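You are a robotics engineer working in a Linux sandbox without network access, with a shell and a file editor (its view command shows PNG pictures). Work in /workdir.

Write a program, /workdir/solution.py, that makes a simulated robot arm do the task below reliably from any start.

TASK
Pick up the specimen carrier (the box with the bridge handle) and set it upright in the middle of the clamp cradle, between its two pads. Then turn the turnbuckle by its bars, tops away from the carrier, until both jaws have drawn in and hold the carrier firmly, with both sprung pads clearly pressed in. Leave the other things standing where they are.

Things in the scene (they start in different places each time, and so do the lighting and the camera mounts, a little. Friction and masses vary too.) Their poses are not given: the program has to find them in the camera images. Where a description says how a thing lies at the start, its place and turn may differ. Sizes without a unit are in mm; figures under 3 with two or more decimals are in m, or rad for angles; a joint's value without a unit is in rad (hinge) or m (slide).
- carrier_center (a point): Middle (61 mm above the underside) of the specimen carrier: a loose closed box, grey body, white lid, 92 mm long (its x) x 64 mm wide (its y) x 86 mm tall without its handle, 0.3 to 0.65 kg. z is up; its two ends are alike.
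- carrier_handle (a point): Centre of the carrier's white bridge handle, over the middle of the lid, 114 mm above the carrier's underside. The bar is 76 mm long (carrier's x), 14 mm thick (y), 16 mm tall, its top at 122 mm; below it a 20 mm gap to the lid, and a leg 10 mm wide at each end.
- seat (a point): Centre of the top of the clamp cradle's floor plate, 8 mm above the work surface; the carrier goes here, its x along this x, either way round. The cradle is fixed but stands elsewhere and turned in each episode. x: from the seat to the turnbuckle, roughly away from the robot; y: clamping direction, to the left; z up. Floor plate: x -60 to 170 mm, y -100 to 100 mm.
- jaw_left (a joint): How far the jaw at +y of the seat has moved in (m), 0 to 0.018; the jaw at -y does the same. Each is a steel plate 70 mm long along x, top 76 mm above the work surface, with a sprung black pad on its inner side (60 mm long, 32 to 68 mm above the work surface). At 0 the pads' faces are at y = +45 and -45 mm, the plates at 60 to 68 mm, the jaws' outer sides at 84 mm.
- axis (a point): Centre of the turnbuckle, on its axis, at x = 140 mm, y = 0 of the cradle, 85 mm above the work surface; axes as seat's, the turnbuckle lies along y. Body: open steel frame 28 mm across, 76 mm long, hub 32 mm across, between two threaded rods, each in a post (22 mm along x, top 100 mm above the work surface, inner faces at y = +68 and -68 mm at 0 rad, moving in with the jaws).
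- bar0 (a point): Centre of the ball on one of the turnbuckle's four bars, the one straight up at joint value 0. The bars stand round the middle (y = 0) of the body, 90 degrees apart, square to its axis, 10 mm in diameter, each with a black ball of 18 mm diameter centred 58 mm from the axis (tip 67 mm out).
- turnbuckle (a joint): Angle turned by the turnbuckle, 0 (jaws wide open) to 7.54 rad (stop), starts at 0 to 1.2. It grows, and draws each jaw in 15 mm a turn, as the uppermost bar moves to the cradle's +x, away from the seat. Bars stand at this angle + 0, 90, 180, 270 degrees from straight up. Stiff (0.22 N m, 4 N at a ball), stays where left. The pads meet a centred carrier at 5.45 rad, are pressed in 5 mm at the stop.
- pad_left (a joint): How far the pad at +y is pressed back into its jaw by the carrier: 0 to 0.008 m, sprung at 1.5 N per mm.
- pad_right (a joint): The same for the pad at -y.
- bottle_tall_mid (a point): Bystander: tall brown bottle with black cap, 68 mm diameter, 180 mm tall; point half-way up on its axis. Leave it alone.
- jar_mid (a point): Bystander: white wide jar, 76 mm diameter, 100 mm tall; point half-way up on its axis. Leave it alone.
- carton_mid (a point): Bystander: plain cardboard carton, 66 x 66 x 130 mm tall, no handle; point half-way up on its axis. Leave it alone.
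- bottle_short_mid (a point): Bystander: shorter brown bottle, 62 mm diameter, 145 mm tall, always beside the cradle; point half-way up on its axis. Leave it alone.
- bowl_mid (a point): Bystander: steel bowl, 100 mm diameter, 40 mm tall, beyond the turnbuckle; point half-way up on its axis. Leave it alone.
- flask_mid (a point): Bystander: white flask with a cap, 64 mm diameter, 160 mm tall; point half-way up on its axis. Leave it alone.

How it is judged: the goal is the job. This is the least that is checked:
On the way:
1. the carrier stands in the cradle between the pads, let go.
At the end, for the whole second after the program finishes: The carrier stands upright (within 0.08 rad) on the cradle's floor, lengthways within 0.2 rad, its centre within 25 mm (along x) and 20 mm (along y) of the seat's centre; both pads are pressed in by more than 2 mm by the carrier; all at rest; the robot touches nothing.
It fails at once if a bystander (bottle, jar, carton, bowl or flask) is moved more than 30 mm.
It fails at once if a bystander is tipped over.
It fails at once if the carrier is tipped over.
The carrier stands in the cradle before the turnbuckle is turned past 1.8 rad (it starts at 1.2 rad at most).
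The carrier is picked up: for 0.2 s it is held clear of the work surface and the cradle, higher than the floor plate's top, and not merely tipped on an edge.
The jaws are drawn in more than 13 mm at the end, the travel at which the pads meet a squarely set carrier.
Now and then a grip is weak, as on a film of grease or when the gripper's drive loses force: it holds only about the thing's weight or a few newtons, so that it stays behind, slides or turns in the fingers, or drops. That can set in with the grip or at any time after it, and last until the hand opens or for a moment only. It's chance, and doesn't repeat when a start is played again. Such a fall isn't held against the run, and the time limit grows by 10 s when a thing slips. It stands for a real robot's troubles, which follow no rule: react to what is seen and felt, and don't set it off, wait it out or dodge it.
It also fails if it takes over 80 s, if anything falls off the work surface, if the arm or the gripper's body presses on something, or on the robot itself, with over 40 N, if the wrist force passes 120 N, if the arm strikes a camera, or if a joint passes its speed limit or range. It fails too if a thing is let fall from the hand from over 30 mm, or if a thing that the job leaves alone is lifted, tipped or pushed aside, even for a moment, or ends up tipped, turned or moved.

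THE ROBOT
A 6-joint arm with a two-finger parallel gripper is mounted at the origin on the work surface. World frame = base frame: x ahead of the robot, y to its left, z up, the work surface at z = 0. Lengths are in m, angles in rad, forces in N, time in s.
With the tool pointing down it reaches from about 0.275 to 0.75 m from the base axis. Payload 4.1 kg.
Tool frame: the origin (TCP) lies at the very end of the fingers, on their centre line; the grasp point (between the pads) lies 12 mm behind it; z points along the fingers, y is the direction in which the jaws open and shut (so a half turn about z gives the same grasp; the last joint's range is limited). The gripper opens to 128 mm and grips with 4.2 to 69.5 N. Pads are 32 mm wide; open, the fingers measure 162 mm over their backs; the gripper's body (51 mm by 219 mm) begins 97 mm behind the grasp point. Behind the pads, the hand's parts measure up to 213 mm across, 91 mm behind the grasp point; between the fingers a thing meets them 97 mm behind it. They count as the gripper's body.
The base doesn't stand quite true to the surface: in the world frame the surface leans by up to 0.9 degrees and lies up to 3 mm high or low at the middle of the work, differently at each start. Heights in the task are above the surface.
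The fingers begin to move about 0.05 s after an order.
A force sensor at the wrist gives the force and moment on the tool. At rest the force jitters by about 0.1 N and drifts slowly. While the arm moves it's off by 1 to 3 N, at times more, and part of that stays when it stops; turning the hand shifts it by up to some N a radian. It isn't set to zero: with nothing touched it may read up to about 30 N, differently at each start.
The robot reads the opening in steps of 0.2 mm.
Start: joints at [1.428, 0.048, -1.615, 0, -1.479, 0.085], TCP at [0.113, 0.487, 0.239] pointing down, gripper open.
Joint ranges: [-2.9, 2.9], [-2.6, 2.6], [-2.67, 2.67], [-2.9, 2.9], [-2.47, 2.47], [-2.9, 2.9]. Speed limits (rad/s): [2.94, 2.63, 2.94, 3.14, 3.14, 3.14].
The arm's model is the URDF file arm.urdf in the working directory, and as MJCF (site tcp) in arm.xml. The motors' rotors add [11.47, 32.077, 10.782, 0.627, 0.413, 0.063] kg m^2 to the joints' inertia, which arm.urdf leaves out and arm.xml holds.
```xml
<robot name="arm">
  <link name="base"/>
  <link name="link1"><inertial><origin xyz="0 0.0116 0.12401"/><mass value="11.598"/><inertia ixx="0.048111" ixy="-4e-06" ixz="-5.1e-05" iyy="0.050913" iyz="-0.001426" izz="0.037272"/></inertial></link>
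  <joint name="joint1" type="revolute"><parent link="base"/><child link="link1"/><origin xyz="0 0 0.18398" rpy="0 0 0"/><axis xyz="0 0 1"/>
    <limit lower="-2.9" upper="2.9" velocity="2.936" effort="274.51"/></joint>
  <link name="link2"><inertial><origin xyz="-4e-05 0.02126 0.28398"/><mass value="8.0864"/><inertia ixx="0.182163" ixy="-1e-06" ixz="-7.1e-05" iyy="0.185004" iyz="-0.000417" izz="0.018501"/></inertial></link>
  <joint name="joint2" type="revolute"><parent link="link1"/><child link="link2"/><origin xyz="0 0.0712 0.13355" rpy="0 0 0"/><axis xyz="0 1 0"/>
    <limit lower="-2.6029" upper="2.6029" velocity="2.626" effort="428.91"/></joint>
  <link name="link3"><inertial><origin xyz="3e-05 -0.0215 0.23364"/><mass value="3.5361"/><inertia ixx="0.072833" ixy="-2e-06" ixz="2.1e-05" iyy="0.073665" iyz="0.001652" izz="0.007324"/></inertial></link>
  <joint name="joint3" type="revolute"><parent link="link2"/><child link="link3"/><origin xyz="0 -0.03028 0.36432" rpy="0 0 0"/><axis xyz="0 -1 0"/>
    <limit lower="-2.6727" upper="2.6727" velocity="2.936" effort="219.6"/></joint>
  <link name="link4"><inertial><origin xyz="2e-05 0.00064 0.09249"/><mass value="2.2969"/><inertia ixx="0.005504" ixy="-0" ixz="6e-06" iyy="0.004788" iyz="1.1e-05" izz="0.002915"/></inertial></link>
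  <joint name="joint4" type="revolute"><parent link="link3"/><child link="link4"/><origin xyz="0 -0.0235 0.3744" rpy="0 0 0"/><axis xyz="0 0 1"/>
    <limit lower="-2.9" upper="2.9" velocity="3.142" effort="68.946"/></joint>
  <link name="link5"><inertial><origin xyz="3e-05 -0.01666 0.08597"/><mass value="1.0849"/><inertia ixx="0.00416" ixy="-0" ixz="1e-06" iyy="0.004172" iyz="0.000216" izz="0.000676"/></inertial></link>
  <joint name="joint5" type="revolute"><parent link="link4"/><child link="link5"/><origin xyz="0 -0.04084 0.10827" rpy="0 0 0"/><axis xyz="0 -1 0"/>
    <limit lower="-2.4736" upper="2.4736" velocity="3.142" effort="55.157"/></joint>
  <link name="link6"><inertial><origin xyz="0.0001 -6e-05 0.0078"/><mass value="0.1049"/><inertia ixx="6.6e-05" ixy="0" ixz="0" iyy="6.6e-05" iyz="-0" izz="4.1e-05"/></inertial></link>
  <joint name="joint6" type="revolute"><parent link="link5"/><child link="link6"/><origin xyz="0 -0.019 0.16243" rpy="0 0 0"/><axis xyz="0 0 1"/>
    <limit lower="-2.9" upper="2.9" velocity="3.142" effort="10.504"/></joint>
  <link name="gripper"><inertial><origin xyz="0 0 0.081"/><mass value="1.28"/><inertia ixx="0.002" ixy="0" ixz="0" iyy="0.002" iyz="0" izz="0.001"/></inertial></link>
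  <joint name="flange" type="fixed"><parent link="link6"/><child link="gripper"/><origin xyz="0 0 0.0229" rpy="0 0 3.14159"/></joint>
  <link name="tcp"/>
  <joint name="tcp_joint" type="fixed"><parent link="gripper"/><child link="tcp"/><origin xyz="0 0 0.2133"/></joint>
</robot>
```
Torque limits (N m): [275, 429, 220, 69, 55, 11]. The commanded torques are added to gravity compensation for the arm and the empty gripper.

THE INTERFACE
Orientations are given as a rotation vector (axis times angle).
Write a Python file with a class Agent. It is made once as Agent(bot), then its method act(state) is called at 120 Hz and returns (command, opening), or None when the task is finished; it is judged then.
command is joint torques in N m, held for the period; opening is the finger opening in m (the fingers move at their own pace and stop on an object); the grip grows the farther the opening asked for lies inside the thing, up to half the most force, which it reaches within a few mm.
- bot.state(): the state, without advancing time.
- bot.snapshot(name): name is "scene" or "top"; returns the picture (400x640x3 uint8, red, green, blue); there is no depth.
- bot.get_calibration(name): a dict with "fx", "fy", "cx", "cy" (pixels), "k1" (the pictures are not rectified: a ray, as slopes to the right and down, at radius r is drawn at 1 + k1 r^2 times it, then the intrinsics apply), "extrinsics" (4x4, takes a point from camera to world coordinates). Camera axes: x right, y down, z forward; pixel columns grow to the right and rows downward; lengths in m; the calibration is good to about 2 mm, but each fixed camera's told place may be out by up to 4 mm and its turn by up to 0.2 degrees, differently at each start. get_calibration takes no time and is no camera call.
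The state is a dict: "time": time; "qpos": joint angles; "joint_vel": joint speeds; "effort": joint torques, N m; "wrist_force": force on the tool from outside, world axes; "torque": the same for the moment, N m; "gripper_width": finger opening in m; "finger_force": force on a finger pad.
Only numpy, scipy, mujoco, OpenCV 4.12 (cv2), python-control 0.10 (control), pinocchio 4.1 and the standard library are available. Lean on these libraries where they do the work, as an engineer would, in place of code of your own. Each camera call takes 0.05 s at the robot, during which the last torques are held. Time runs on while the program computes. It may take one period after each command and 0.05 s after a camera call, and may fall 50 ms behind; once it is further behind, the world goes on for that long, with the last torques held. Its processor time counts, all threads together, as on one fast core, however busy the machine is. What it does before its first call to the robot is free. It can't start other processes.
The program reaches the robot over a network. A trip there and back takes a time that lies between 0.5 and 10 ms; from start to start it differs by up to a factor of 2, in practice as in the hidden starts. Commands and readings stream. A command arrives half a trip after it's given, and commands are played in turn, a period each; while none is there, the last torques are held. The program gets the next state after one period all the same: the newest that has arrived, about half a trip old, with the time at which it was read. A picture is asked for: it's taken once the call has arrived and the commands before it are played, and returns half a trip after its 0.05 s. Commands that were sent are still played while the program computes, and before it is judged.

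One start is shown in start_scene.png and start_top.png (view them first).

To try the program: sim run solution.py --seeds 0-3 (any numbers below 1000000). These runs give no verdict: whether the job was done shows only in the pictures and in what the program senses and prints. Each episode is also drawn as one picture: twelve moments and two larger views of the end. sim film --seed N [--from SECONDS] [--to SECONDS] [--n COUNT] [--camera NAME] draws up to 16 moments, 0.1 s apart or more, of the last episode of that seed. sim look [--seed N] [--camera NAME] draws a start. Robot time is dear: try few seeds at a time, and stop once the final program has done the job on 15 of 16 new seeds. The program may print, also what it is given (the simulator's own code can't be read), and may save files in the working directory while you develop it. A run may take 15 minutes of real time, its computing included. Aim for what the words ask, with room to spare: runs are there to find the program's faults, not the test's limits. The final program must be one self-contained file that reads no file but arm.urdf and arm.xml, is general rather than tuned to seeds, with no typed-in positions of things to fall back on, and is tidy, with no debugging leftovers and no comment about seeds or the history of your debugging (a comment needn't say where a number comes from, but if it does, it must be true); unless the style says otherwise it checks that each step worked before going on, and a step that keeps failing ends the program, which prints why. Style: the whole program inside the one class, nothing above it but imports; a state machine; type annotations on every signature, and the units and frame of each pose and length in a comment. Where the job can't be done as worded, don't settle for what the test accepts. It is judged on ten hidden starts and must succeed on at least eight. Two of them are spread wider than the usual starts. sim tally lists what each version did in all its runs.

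```bash
cd /workdir; ls -la; cat arm.xml; sim --help; nproc
```

View /workdir/start_scene.png

View /workdir/start_top.png

```text
total 700
drwxr-xr-x  3 agent agent   4096 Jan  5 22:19 .
drwxr-xr-x 23 root  root    4096 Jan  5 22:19 ..
-rw-r--r--  1 agent agent   3057 Jan  1  1970 arm.urdf
-rw-r--r--  1 agent agent   2093 Jan  1  1970 arm.xml
drwxr-xr-x  2 agent agent   4096 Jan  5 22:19 pics
-rw-r--r--  1 agent agent 354494 Jan  1  1970 start_scene.png
-rw-r--r--  1 agent agent 336907 Jan  1  1970 start_top.png
<mujoco model="arm">
  <compiler angle="radian" eulerseq="XYZ"/>
  <worldbody>
    <body name="link1" pos="0 0 0.18398" euler="0 0 0">
      <joint name="joint1" axis="0 0 1" range="-2.9 2.9" armature="11.5"/>
      <inertial pos="0 0.0116 0.12401" mass="11.598" fullinertia="0.048111 0.050913 0.037272 -4e-06 -5.1e-05 -0.001426"/>
      <body name="link2" pos="0 0.0712 0.13355" euler="0 0 0">
        <joint name="joint2" axis="0 1 0" range="-2.6029 2.6029" armature="32.1"/>
        <inertial pos="-4e-05 0.02126 0.28398" mass="8.0864" fullinertia="0.182163 0.185004 0.018501 -1e-06 -7.1e-05 -0.000417"/>
        <body name="link3" pos="0 -0.03028 0.36432" euler="0 0 0">
          <joint name="joint3" axis="0 -1 0" range="-2.6727 2.6727" armature="10.8"/>
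          <inertial pos="3e-05 -0.0215 0.23364" mass="3.5361" fullinertia="0.072833 0.073665 0.007324 -2e-06 2.1e-05 0.001652"/>
          <body name="link4" pos="0 -0.0235 0.3744" euler="0 0 0">
            <joint name="joint4" axis="0 0 1" range="-2.9 2.9" armature="0.627"/>
            <inertial pos="2e-05 0.00064 0.09249" mass="2.2969" fullinertia="0.005504 0.004788 0.002915 -0 6e-06 1.1e-05"/>
            <body name="link5" pos="0 -0.04084 0.10827" euler="0 0 0">
              <joint name="joint5" axis="0 -1 0" range="-2.4736 2.4736" armature="0.413"/>
              <inertial pos="3e-05 -0.01666 0.08597" mass="1.0849" fullinertia="0.00416 0.004172 0.000676 -0 1e-06 0.000216"/>
              <body name="link6" pos="0 -0.019 0.16243" euler="0 0 0">
                <joint name="joint6" axis="0 0 1" range="-2.9 2.9" armature="0.0632"/>
                <inertial pos="0.0001 -6e-05 0.0078" mass="0.1049" fullinertia="6.6e-05 6.6e-05 4.1e-05 0 0 -0"/>
                <body name="gripper" pos="0 0 0.0229" euler="0 0 3.14159">
                  <inertial pos="0 0 0.081" mass="1.28" diaginertia="0.002 0.002 0.001"/>
                  <site name="tcp" pos="0 0 0.2133"/>
                </body>
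              </body>
            </body>
          </body>
        </body>
      </body>
    </body>
  </worldbody>
</mujoco>usage: sim [-h] {run,look,film,tally} ...

positional arguments:
  {run,look,film,tally}

options:
  -h, --help            show this help message and exit
4
```

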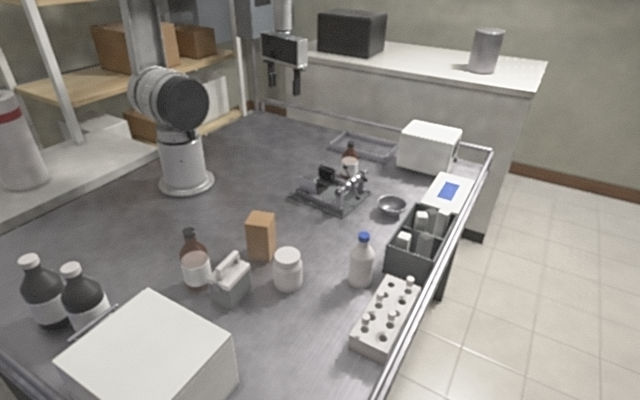

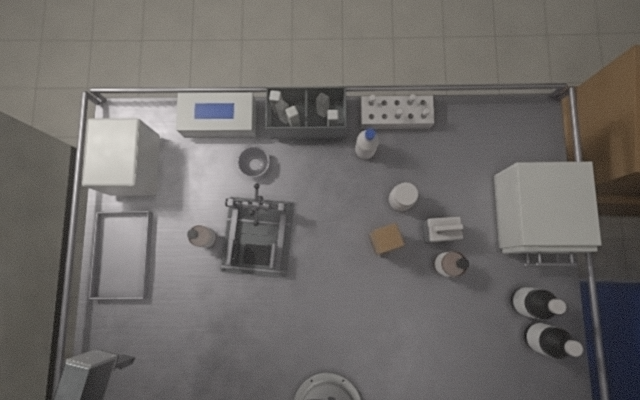

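```bash
cd /workdir; for c in run look film tally; do sim $c --help; done; ls pics; python -c "import mujoco,sys;print(mujoco.__version__,sys.version)"; python -c "import matplotlib"; 
mkdir -p dev data; cat > dev/grab.py <<'E'
import numpy as np, pickle, time
class Agent:
    def __init__(s,bot):
        s.bot=bot
        d={}
        for n in('top','scene'):
            d[n]=[bot.snapshot(n) for _ in range(4)]; d['c'+n]=bot.get_calibration(n)
        d['st']=bot.state()
        print(d['ctop'],d['cscene'],d['st'])
        k='%.5f'%np.array(d['ctop']['extrinsics'])[0,3]
        print('KEY',k)
        pickle.dump(d,open('/workdir/data/g_%s.pkl'%k,'wb'))
    def act(s,st): return None
E
sim run dev/grab.py --seeds 0-1; ls data pics
```

```text
usage: sim run [-h] [--seeds SEEDS] [--film] program

positional arguments:
  program

options:
  -h, --help     show this help message and exit
  --seeds SEEDS
  --film
usage: sim look [-h] [--seed SEED] [--camera CAMERA]

options:
  -h, --help       show this help message and exit
  --seed SEED
  --camera CAMERA
usage: sim film [-h] [--seed SEED] [--from START] [--to STOP] [--n N]
                [--camera CAMERA]

options:
  -h, --help       show this help message and exit
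  --seed SEED
  --from START
  --to STOP
  --n N
  --camera CAMERA
usage: sim tally [-h] [program]

positional arguments:
  program

options:
  -h, --help  show this help message and exit
3.10.0 3.13.15 (main, Aug  5 2026, 12:25:43) [GCC 15.3.0]
seed 0: ran (1.71 s)
  peaks (forces smoothed over 0.04 s; joint_speed as a share of its limit): {'wrist_N': 0.06, 'joint_speed': 0.0}
  printed:
    {'fx': 412.4412264606192, 'fy': 412.4412264606192, 'cx': 322.0943500459248, 'cy': 203.6288927943347, 'k1': 0.020370443858659014, 'extrinsics': array([[-0.00588475, -0.98541348,  0.17007538,  0.37899447],
           [-0.99996236,  0.00688316,  0.00528141, -0.01547878],
           [-0.00637503, -0.1700379 , -0.9854169 ,  1.23403486],
           [ 0.        ,  0.        ,  0.        ,  1.        ]])} {'fx': 391.7481638564299, 'fy': 391.7481638564299, 'cx': 313.07106261136437, 'cy': 205.19780399981798, 'k1': 0.018051104104987014, 'extrinsics': array([[ 0.8788396 ,  0.27725046, -0.38829518,  1.03002192],
           [ 0.47709704, -0.50315892,  0.72056195, -0.86185264],
           [ 0.00440195, -0.81851285, -0.57447136,  0.79399567],
           [ 0.        ,  0.        ,  0.        ,  1.        ]])} {'time': 0.4083, 'qpos': array([ 1.42789250e+00,  4.85684011e-02, -1.61559678e+00,  7.55550511e-05,
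           -1.47891677e+00,  8.48974872e-02]), 'joint_vel': array([-1.09279451e-03, -1.11266402e-03, -3.00759947e-04,  3.83670153e-05,
            8.26613687e-04,  6.67855533e-04]), 'effort': array([ 2.72526239e-02, -3.30714820e+01,  3.01306637e+01, -1.41508940e+00,
           -3.06075687e-02,  2.04156073e-03]), 'wrist_force': array([  3.716503  ,   7.19000417, -12.13920612]), 'torque': array([ 0.19730461, -0.23694799, -0.08084019]), 'finger_force': 0.0, 'gripper_width': 0.128502}
    KEY 0.37899
seed 1: ran (1.71 s)
  peaks (forces smoothed over 0.04 s; joint_speed as a share of its limit): {'wrist_N': 0.08, 'joint_speed': 0.0}
  printed:
    {'fx': 412.4412264606192, 'fy': 412.4412264606192, 'cx': 322.0943500459248, 'cy': 203.6288927943347, 'k1': 0.020370443858659014, 'extrinsics': array([[-0.01997242, -0.98587102,  0.16631126,  0.3792397 ],
           [-0.99979868,  0.02001424, -0.00142467,  0.00567426],
           [-0.00192405, -0.16630623, -0.98607228,  1.25636275],
           [ 0.        ,  0.        ,  0.        ,  1.        ]])} {'fx': 391.7481638564299, 'fy': 391.7481638564299, 'cx': 313.07106261136437, 'cy': 205.19780399981798, 'k1': 0.018051104104987014, 'extrinsics': array([[ 0.88228759,  0.25364503, -0.39652592,  1.04116641],
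           [ 0.47068924, -0.48345573,  0.73805298, -0.87656812],
           [-0.00449926, -0.83781547, -0.54593498,  0.75692784],
           [ 0.        ,  0.        ,  0.        ,  1.        ]])} {'time': 0.4083, 'qpos': array([ 1.42789406e+00,  4.85739741e-02, -1.61560257e+00,  8.24048001e-05,
           -1.47892405e+00,  8.49035356e-02]), 'joint_vel': array([ 8.11132020e-04, -1.48883764e-03,  7.77881504e-04, -7.66368721e-04,
            2.79064099e-04,  2.37284978e-05]), 'effort': array([-4.45743919e-01, -3.25927771e+01,  3.02039065e+01, -1.48012554e+00,
            1.44796498e-02,  5.65878689e-03]), 'wrist_force': array([ 1.03676595, -7.02579455, -3.04799904]), 'torque': array([-0.08055159,  0.01855186, -0.07597278]), 'finger_force': 0.0, 'gripper_width': 0.128502}
    KEY 0.37924
2 run
data:
g_0.37899.pkl
g_0.37924.pkl

pics:
```

```bash
cd /workdir; sim look --seed 2; sim look --seed 2 --camera foo; ls pics; cat > dev/v.py <<'E'
import pickle,cv2,numpy as np,glob
d=pickle.load(open('data/g_0.37899.pkl','rb'))
for n in('top','scene'):
    a=np.array(d[n],float); print(a.std(0).mean())
    cv2.imwrite(f'pics/{n}.png',cv2.resize(a.mean(0)[...,::-1].astype(np.uint8),None,fx=2.5,fy=2.5,interpolation=cv2.INTER_CUBIC))
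E
python dev/v.py
```

View /workdir/pics/top.png

View /workdir/pics/scene.png

```text
picture: /workdir/pics/look_1.png
look_1.png
2.1974637796433036
1.7906492211905187
refused: cameras: scene, top
```

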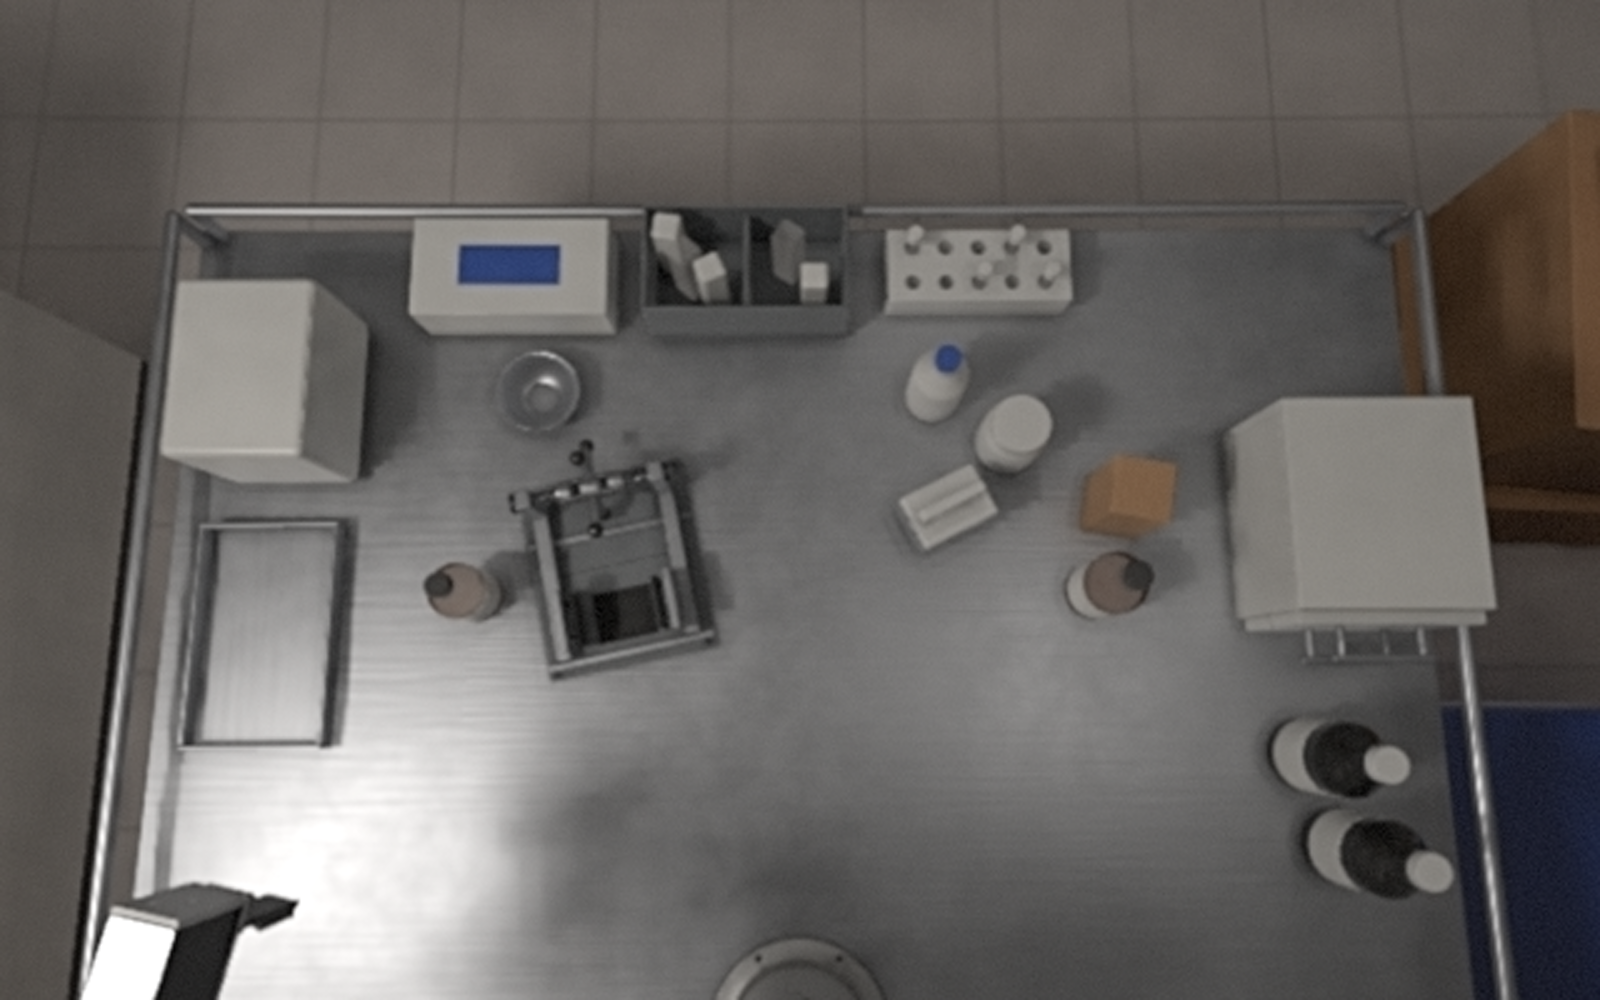

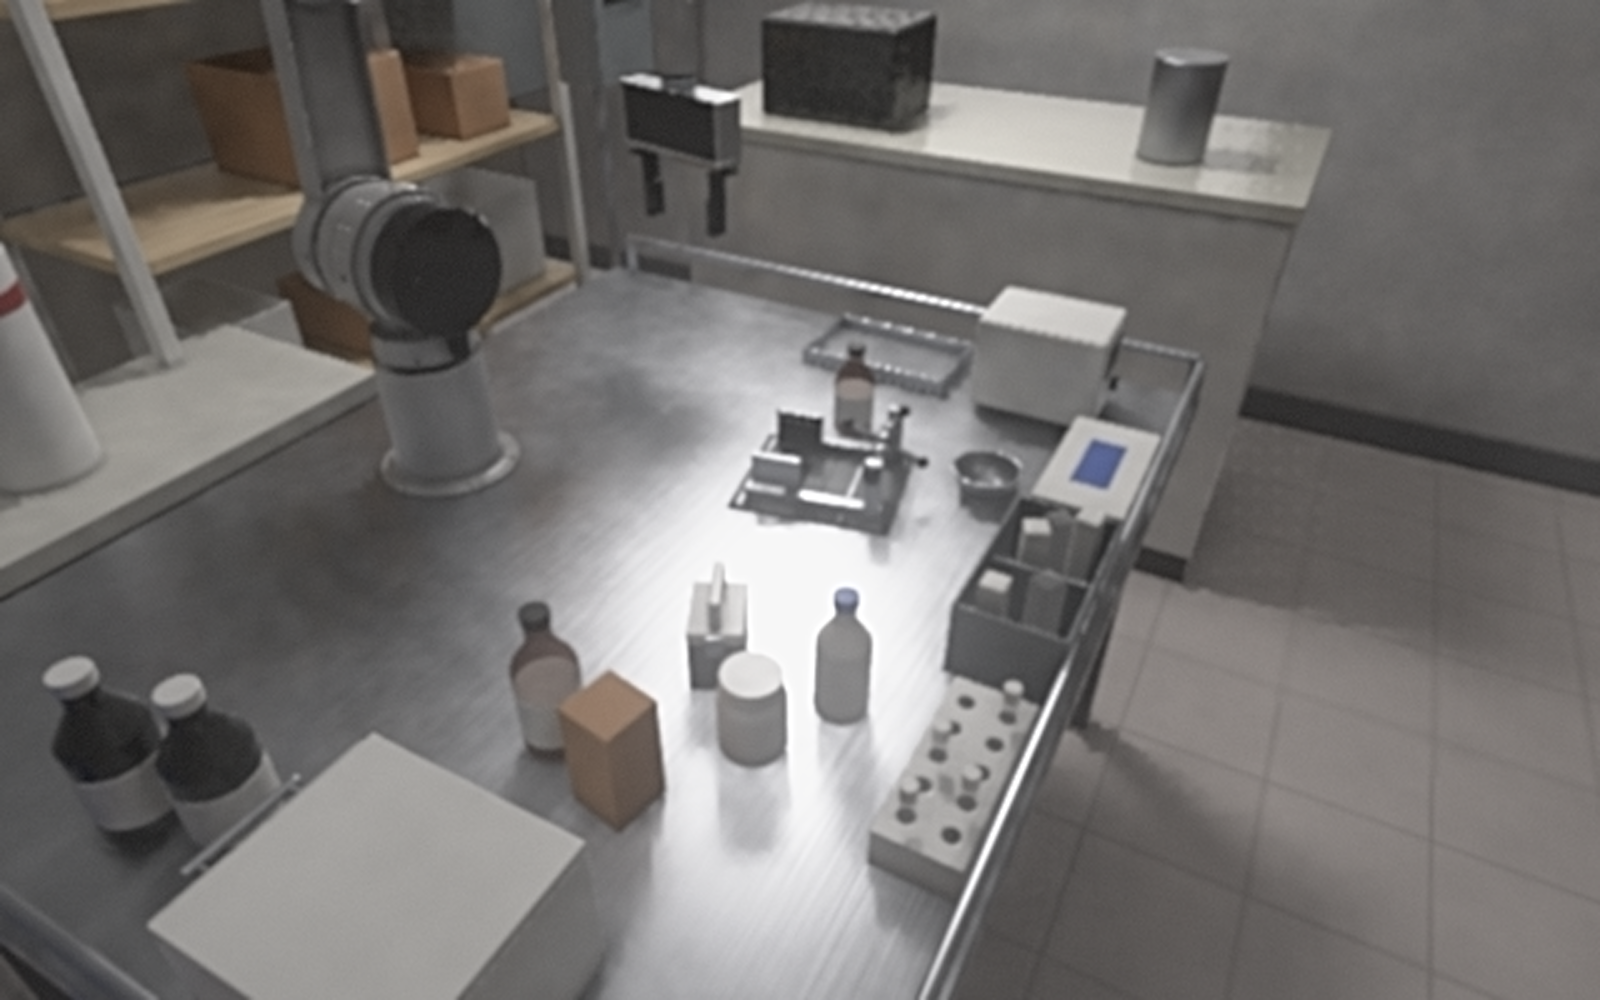

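```bash
cd /workdir; sed -i "/print(d\['ctop/d" dev/grab.py; mv data/g_0.37899.pkl data/s0.pkl; mv data/g_0.37924.pkl data/s1.pkl; time sim run dev/grab.py --seeds 2-23 > out.txt; python - <<'E'
import re,os
t=open('out.txt').read()
for s,k in re.findall(r'seed (\d+):.*?KEY (\S+)',t,re.S): os.rename(f'data/g_{k}.pkl',f'data/s{s}.pkl')
E
ls data
cat > dev/c.py <<'E'
import pickle,cv2,numpy as np
def load(s):
    d=pickle.load(open(f'/workdir/data/s{s}.pkl','rb'))
    return {n:(np.mean(d[n],0).astype(np.float32),d['c'+n]) for n in('top','scene')}
def proj(c,P):
    T=np.array(c['extrinsics']);p=(P-T[:3,3])@T[:3,:3]
    x=p[...,:2]/p[...,2:];x=x*(1+c['k1']*(x**2).sum(-1,keepdims=True))
    return x*[c['fx'],c['fy']]+[c['cx'],c['cy']]
def ortho(im,c,z,x0,x1,y0,y1,r):
    X,Y=np.meshgrid(np.arange(x1,x0,-r),np.arange(y1,y0,-r),indexing='ij')
    uv=proj(c,np.stack([X,Y,X*0+z],-1)).astype(np.float32)
    return cv2.remap(im,uv[...,0],uv[...,1],cv2.INTER_CUBIC)
def sheet(ims,n,path):
    ims=list(ims)
    while len(ims)%n: ims.append(ims[0]*0)
    cv2.imwrite(path,np.clip(np.vstack([np.hstack(ims[i:i+n]) for i in range(0,len(ims),n)]),0,255)[...,::-1].astype(np.uint8))
E
cd dev; python -c "
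from c import *
sheet([ortho(*load(s)['top'],0.05,0.25,0.85,-0.55,0.5,0.0022) for s in range(24)],4,'../pics/a.png')
sheet([load(s)['scene'][0][110:350,120:450] for s in range(24)],6,'../pics/b.png')"
```

View /workdir/pics/a.png

View /workdir/pics/b.png

```text
s0.pkl
s1.pkl
s10.pkl
s11.pkl
s12.pkl
s13.pkl
s14.pkl
s15.pkl
s16.pkl
s17.pkl
s18.pkl
s19.pkl
s2.pkl
s20.pkl
s21.pkl
s22.pkl
s23.pkl
s3.pkl
s4.pkl
s5.pkl
s6.pkl
s7.pkl
s8.pkl
s9.pkl

real	0m32.790s
user	0m0.034s
sys	0m0.008s
```

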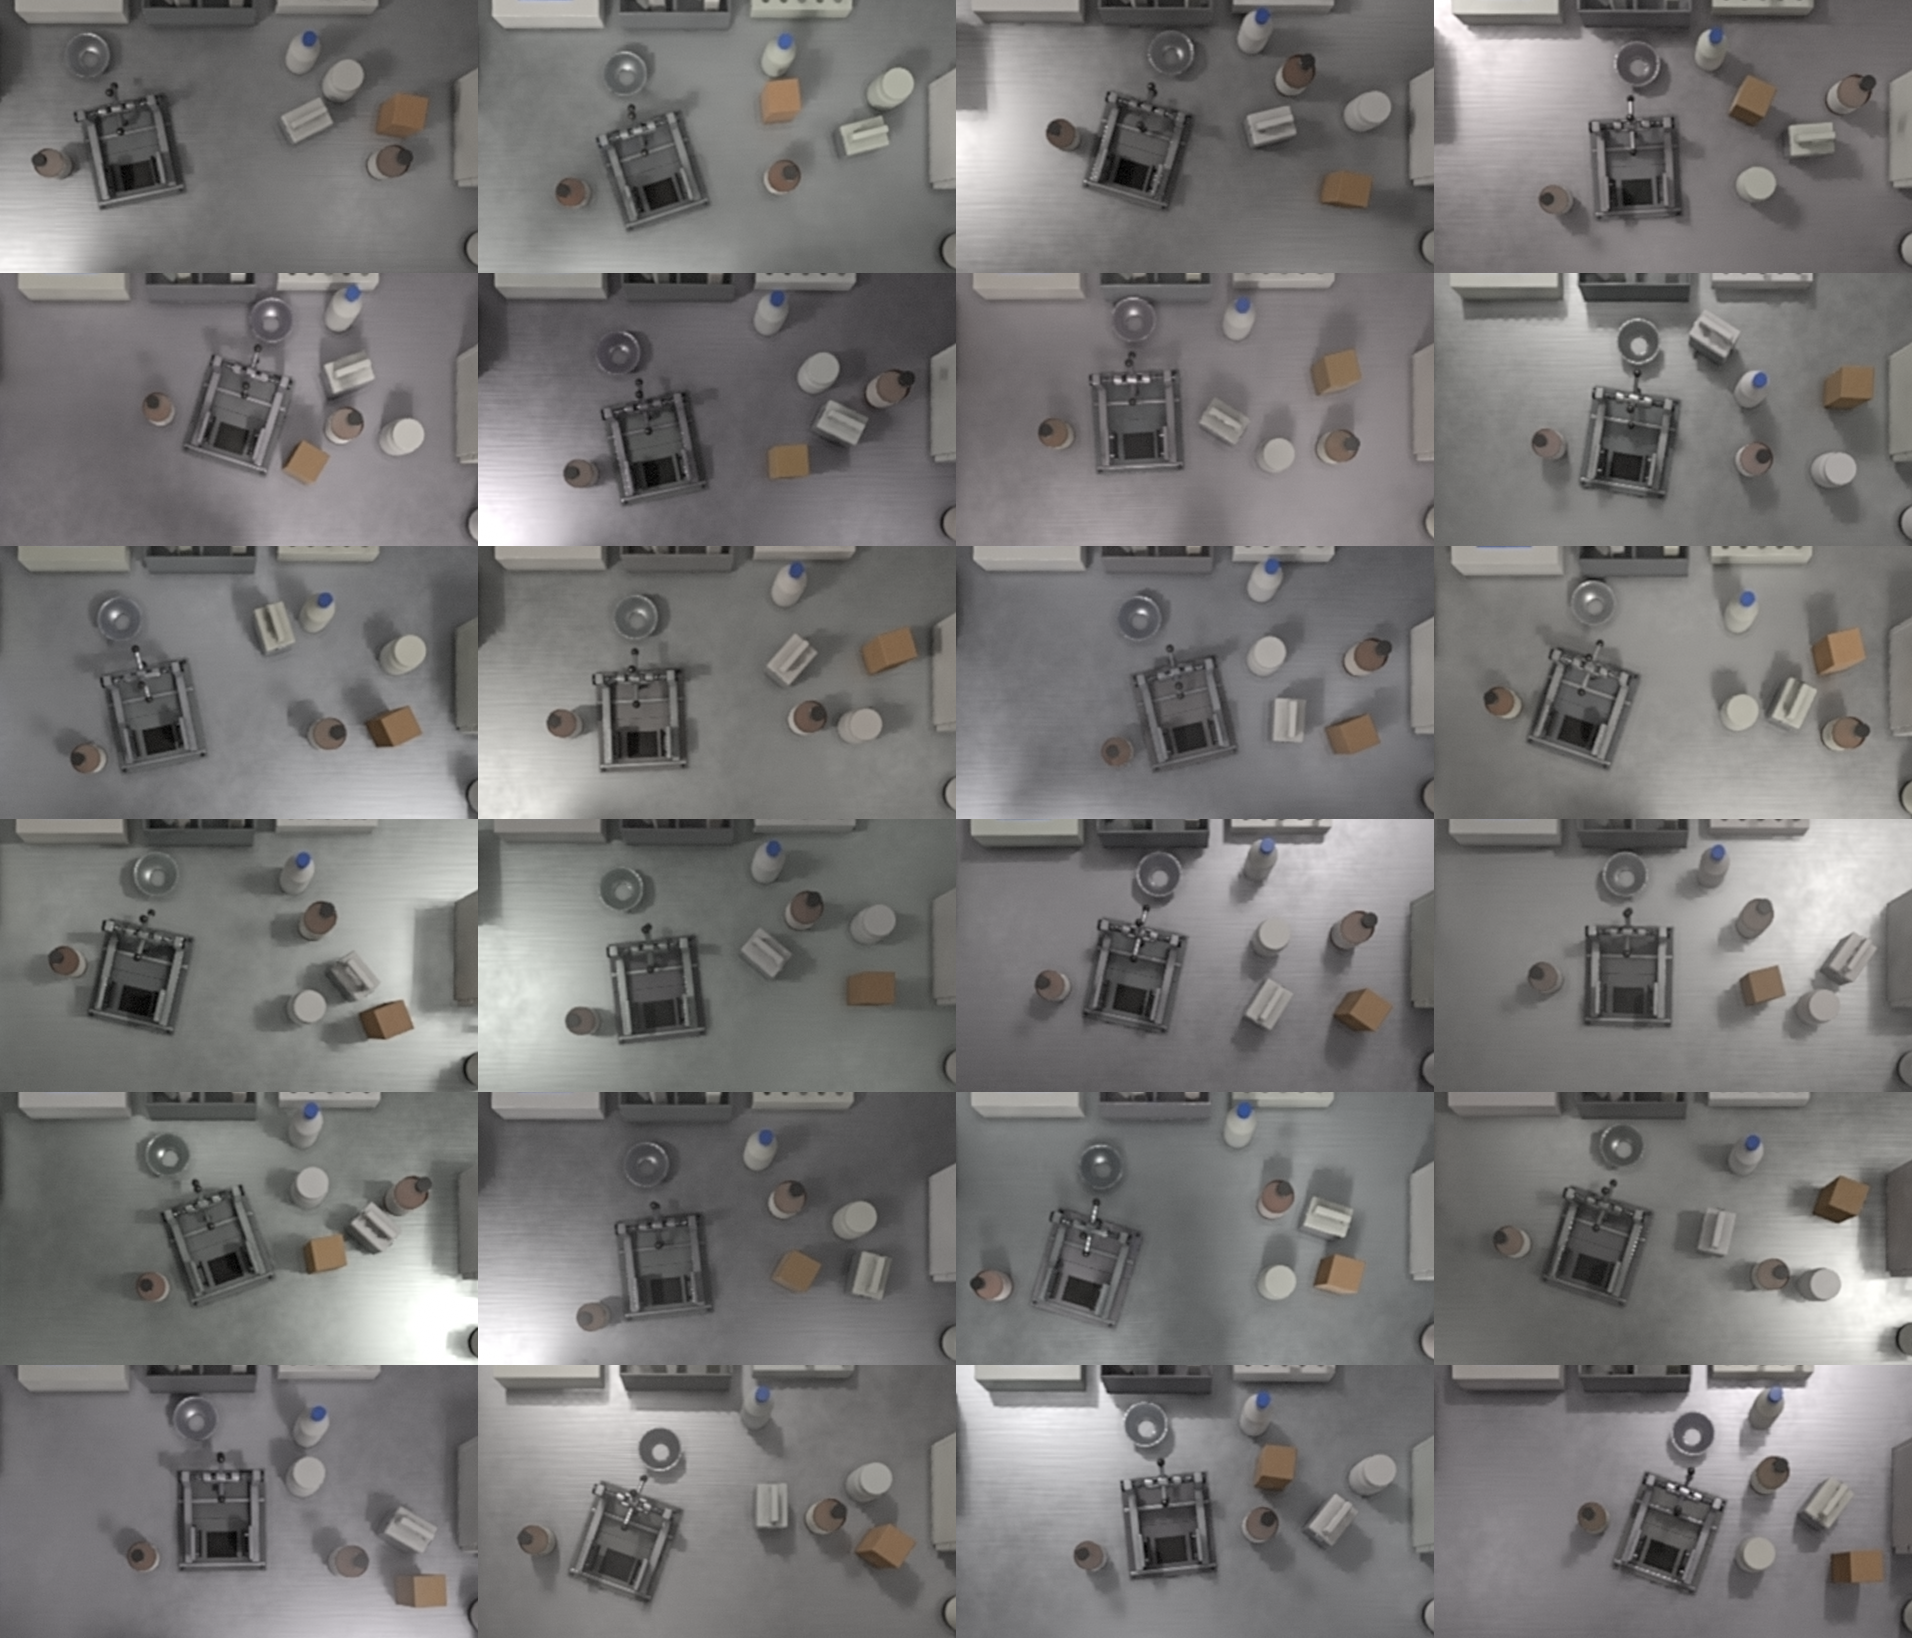

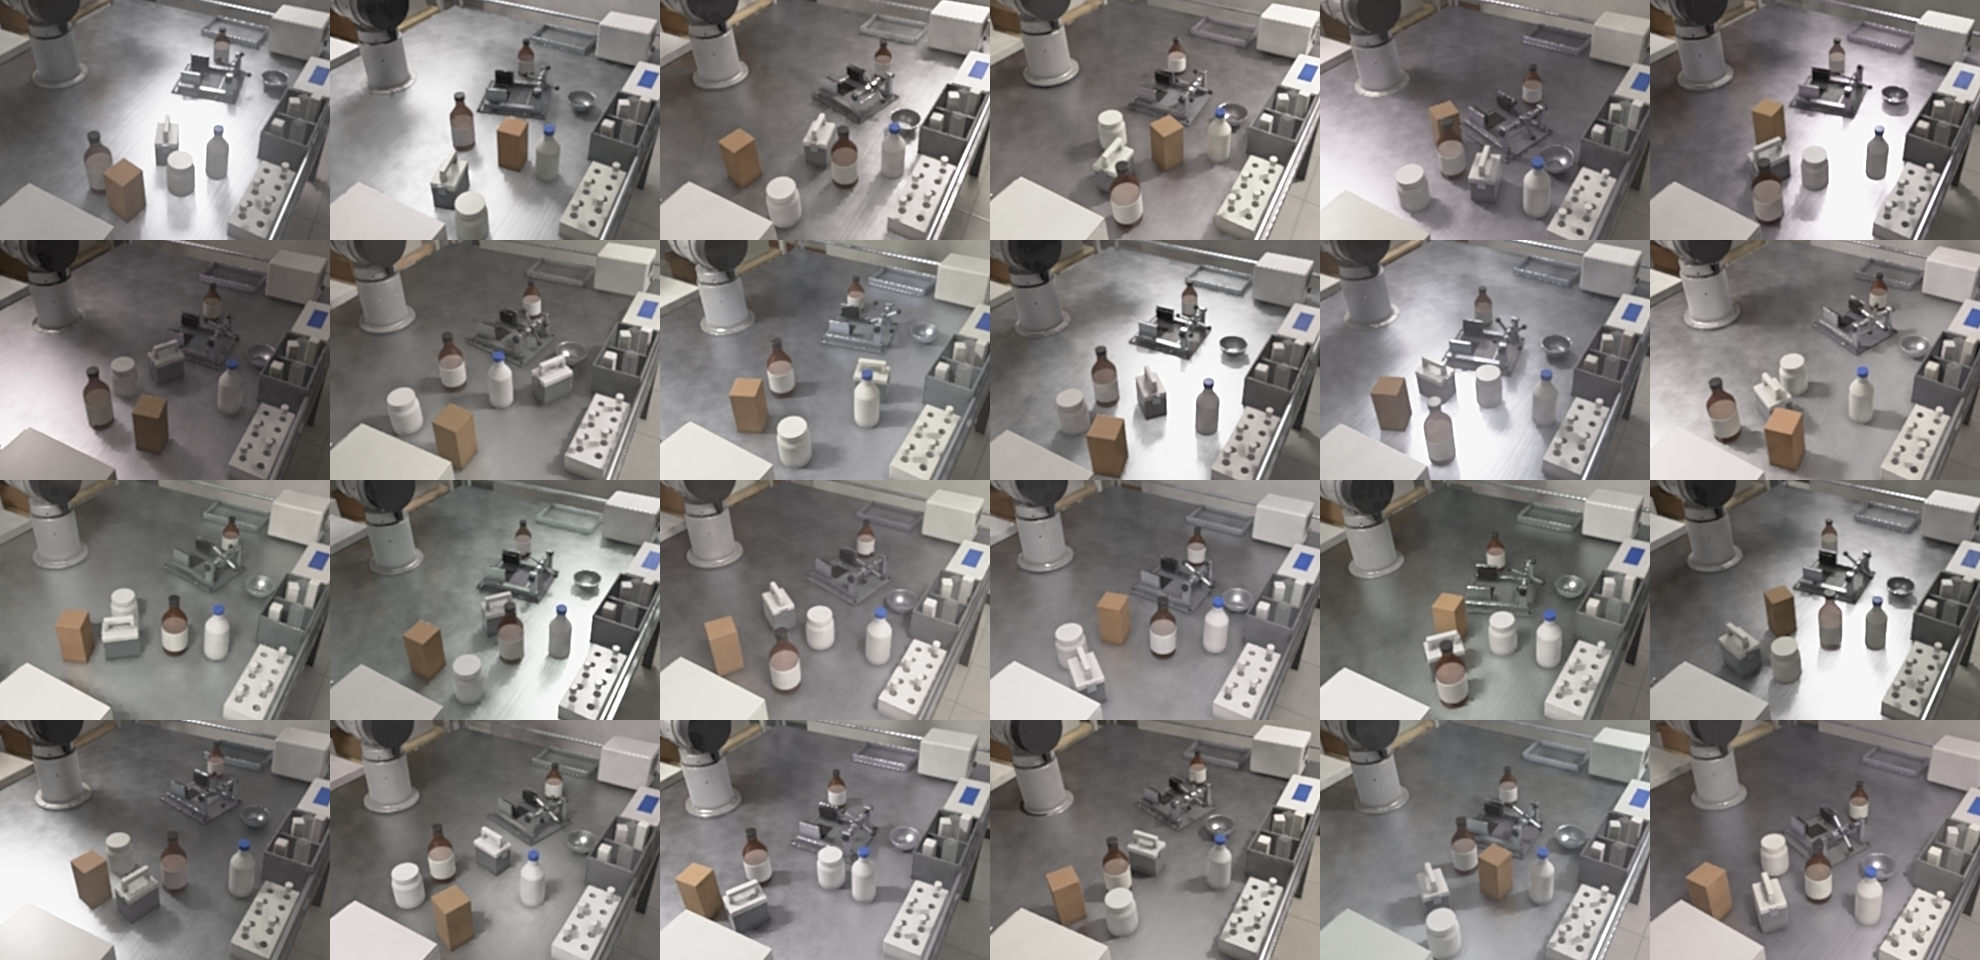

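```bash
cd /workdir/dev; python -c "
from c import *
L=[(3,.49,.06),(6,.51,.10),(9,.46,.135),(15,.5,.07),(20,.5,.01),(22,.5,.03)]
sheet([1.5*ortho(*load(s)['top'],0.008,x-.16,x+.2-1e-6,y-.15,y+.15-1e-6,0.0005) for s,x,y in L],3,'../pics/a.png')
ims=[]
for s,x,y in L:
    im,c=load(s)['scene'];u,v=proj(c,np.array([x,y,.05])).astype(int)
    ims.append(1.4*cv2.resize(im[v-40:v+40,u-55:u+55],None,fx=6,fy=6,interpolation=cv2.INTER_CUBIC))
sheet(ims,3,'../pics/b.png')"
```

View /workdir/pics/a.png

View /workdir/pics/b.png

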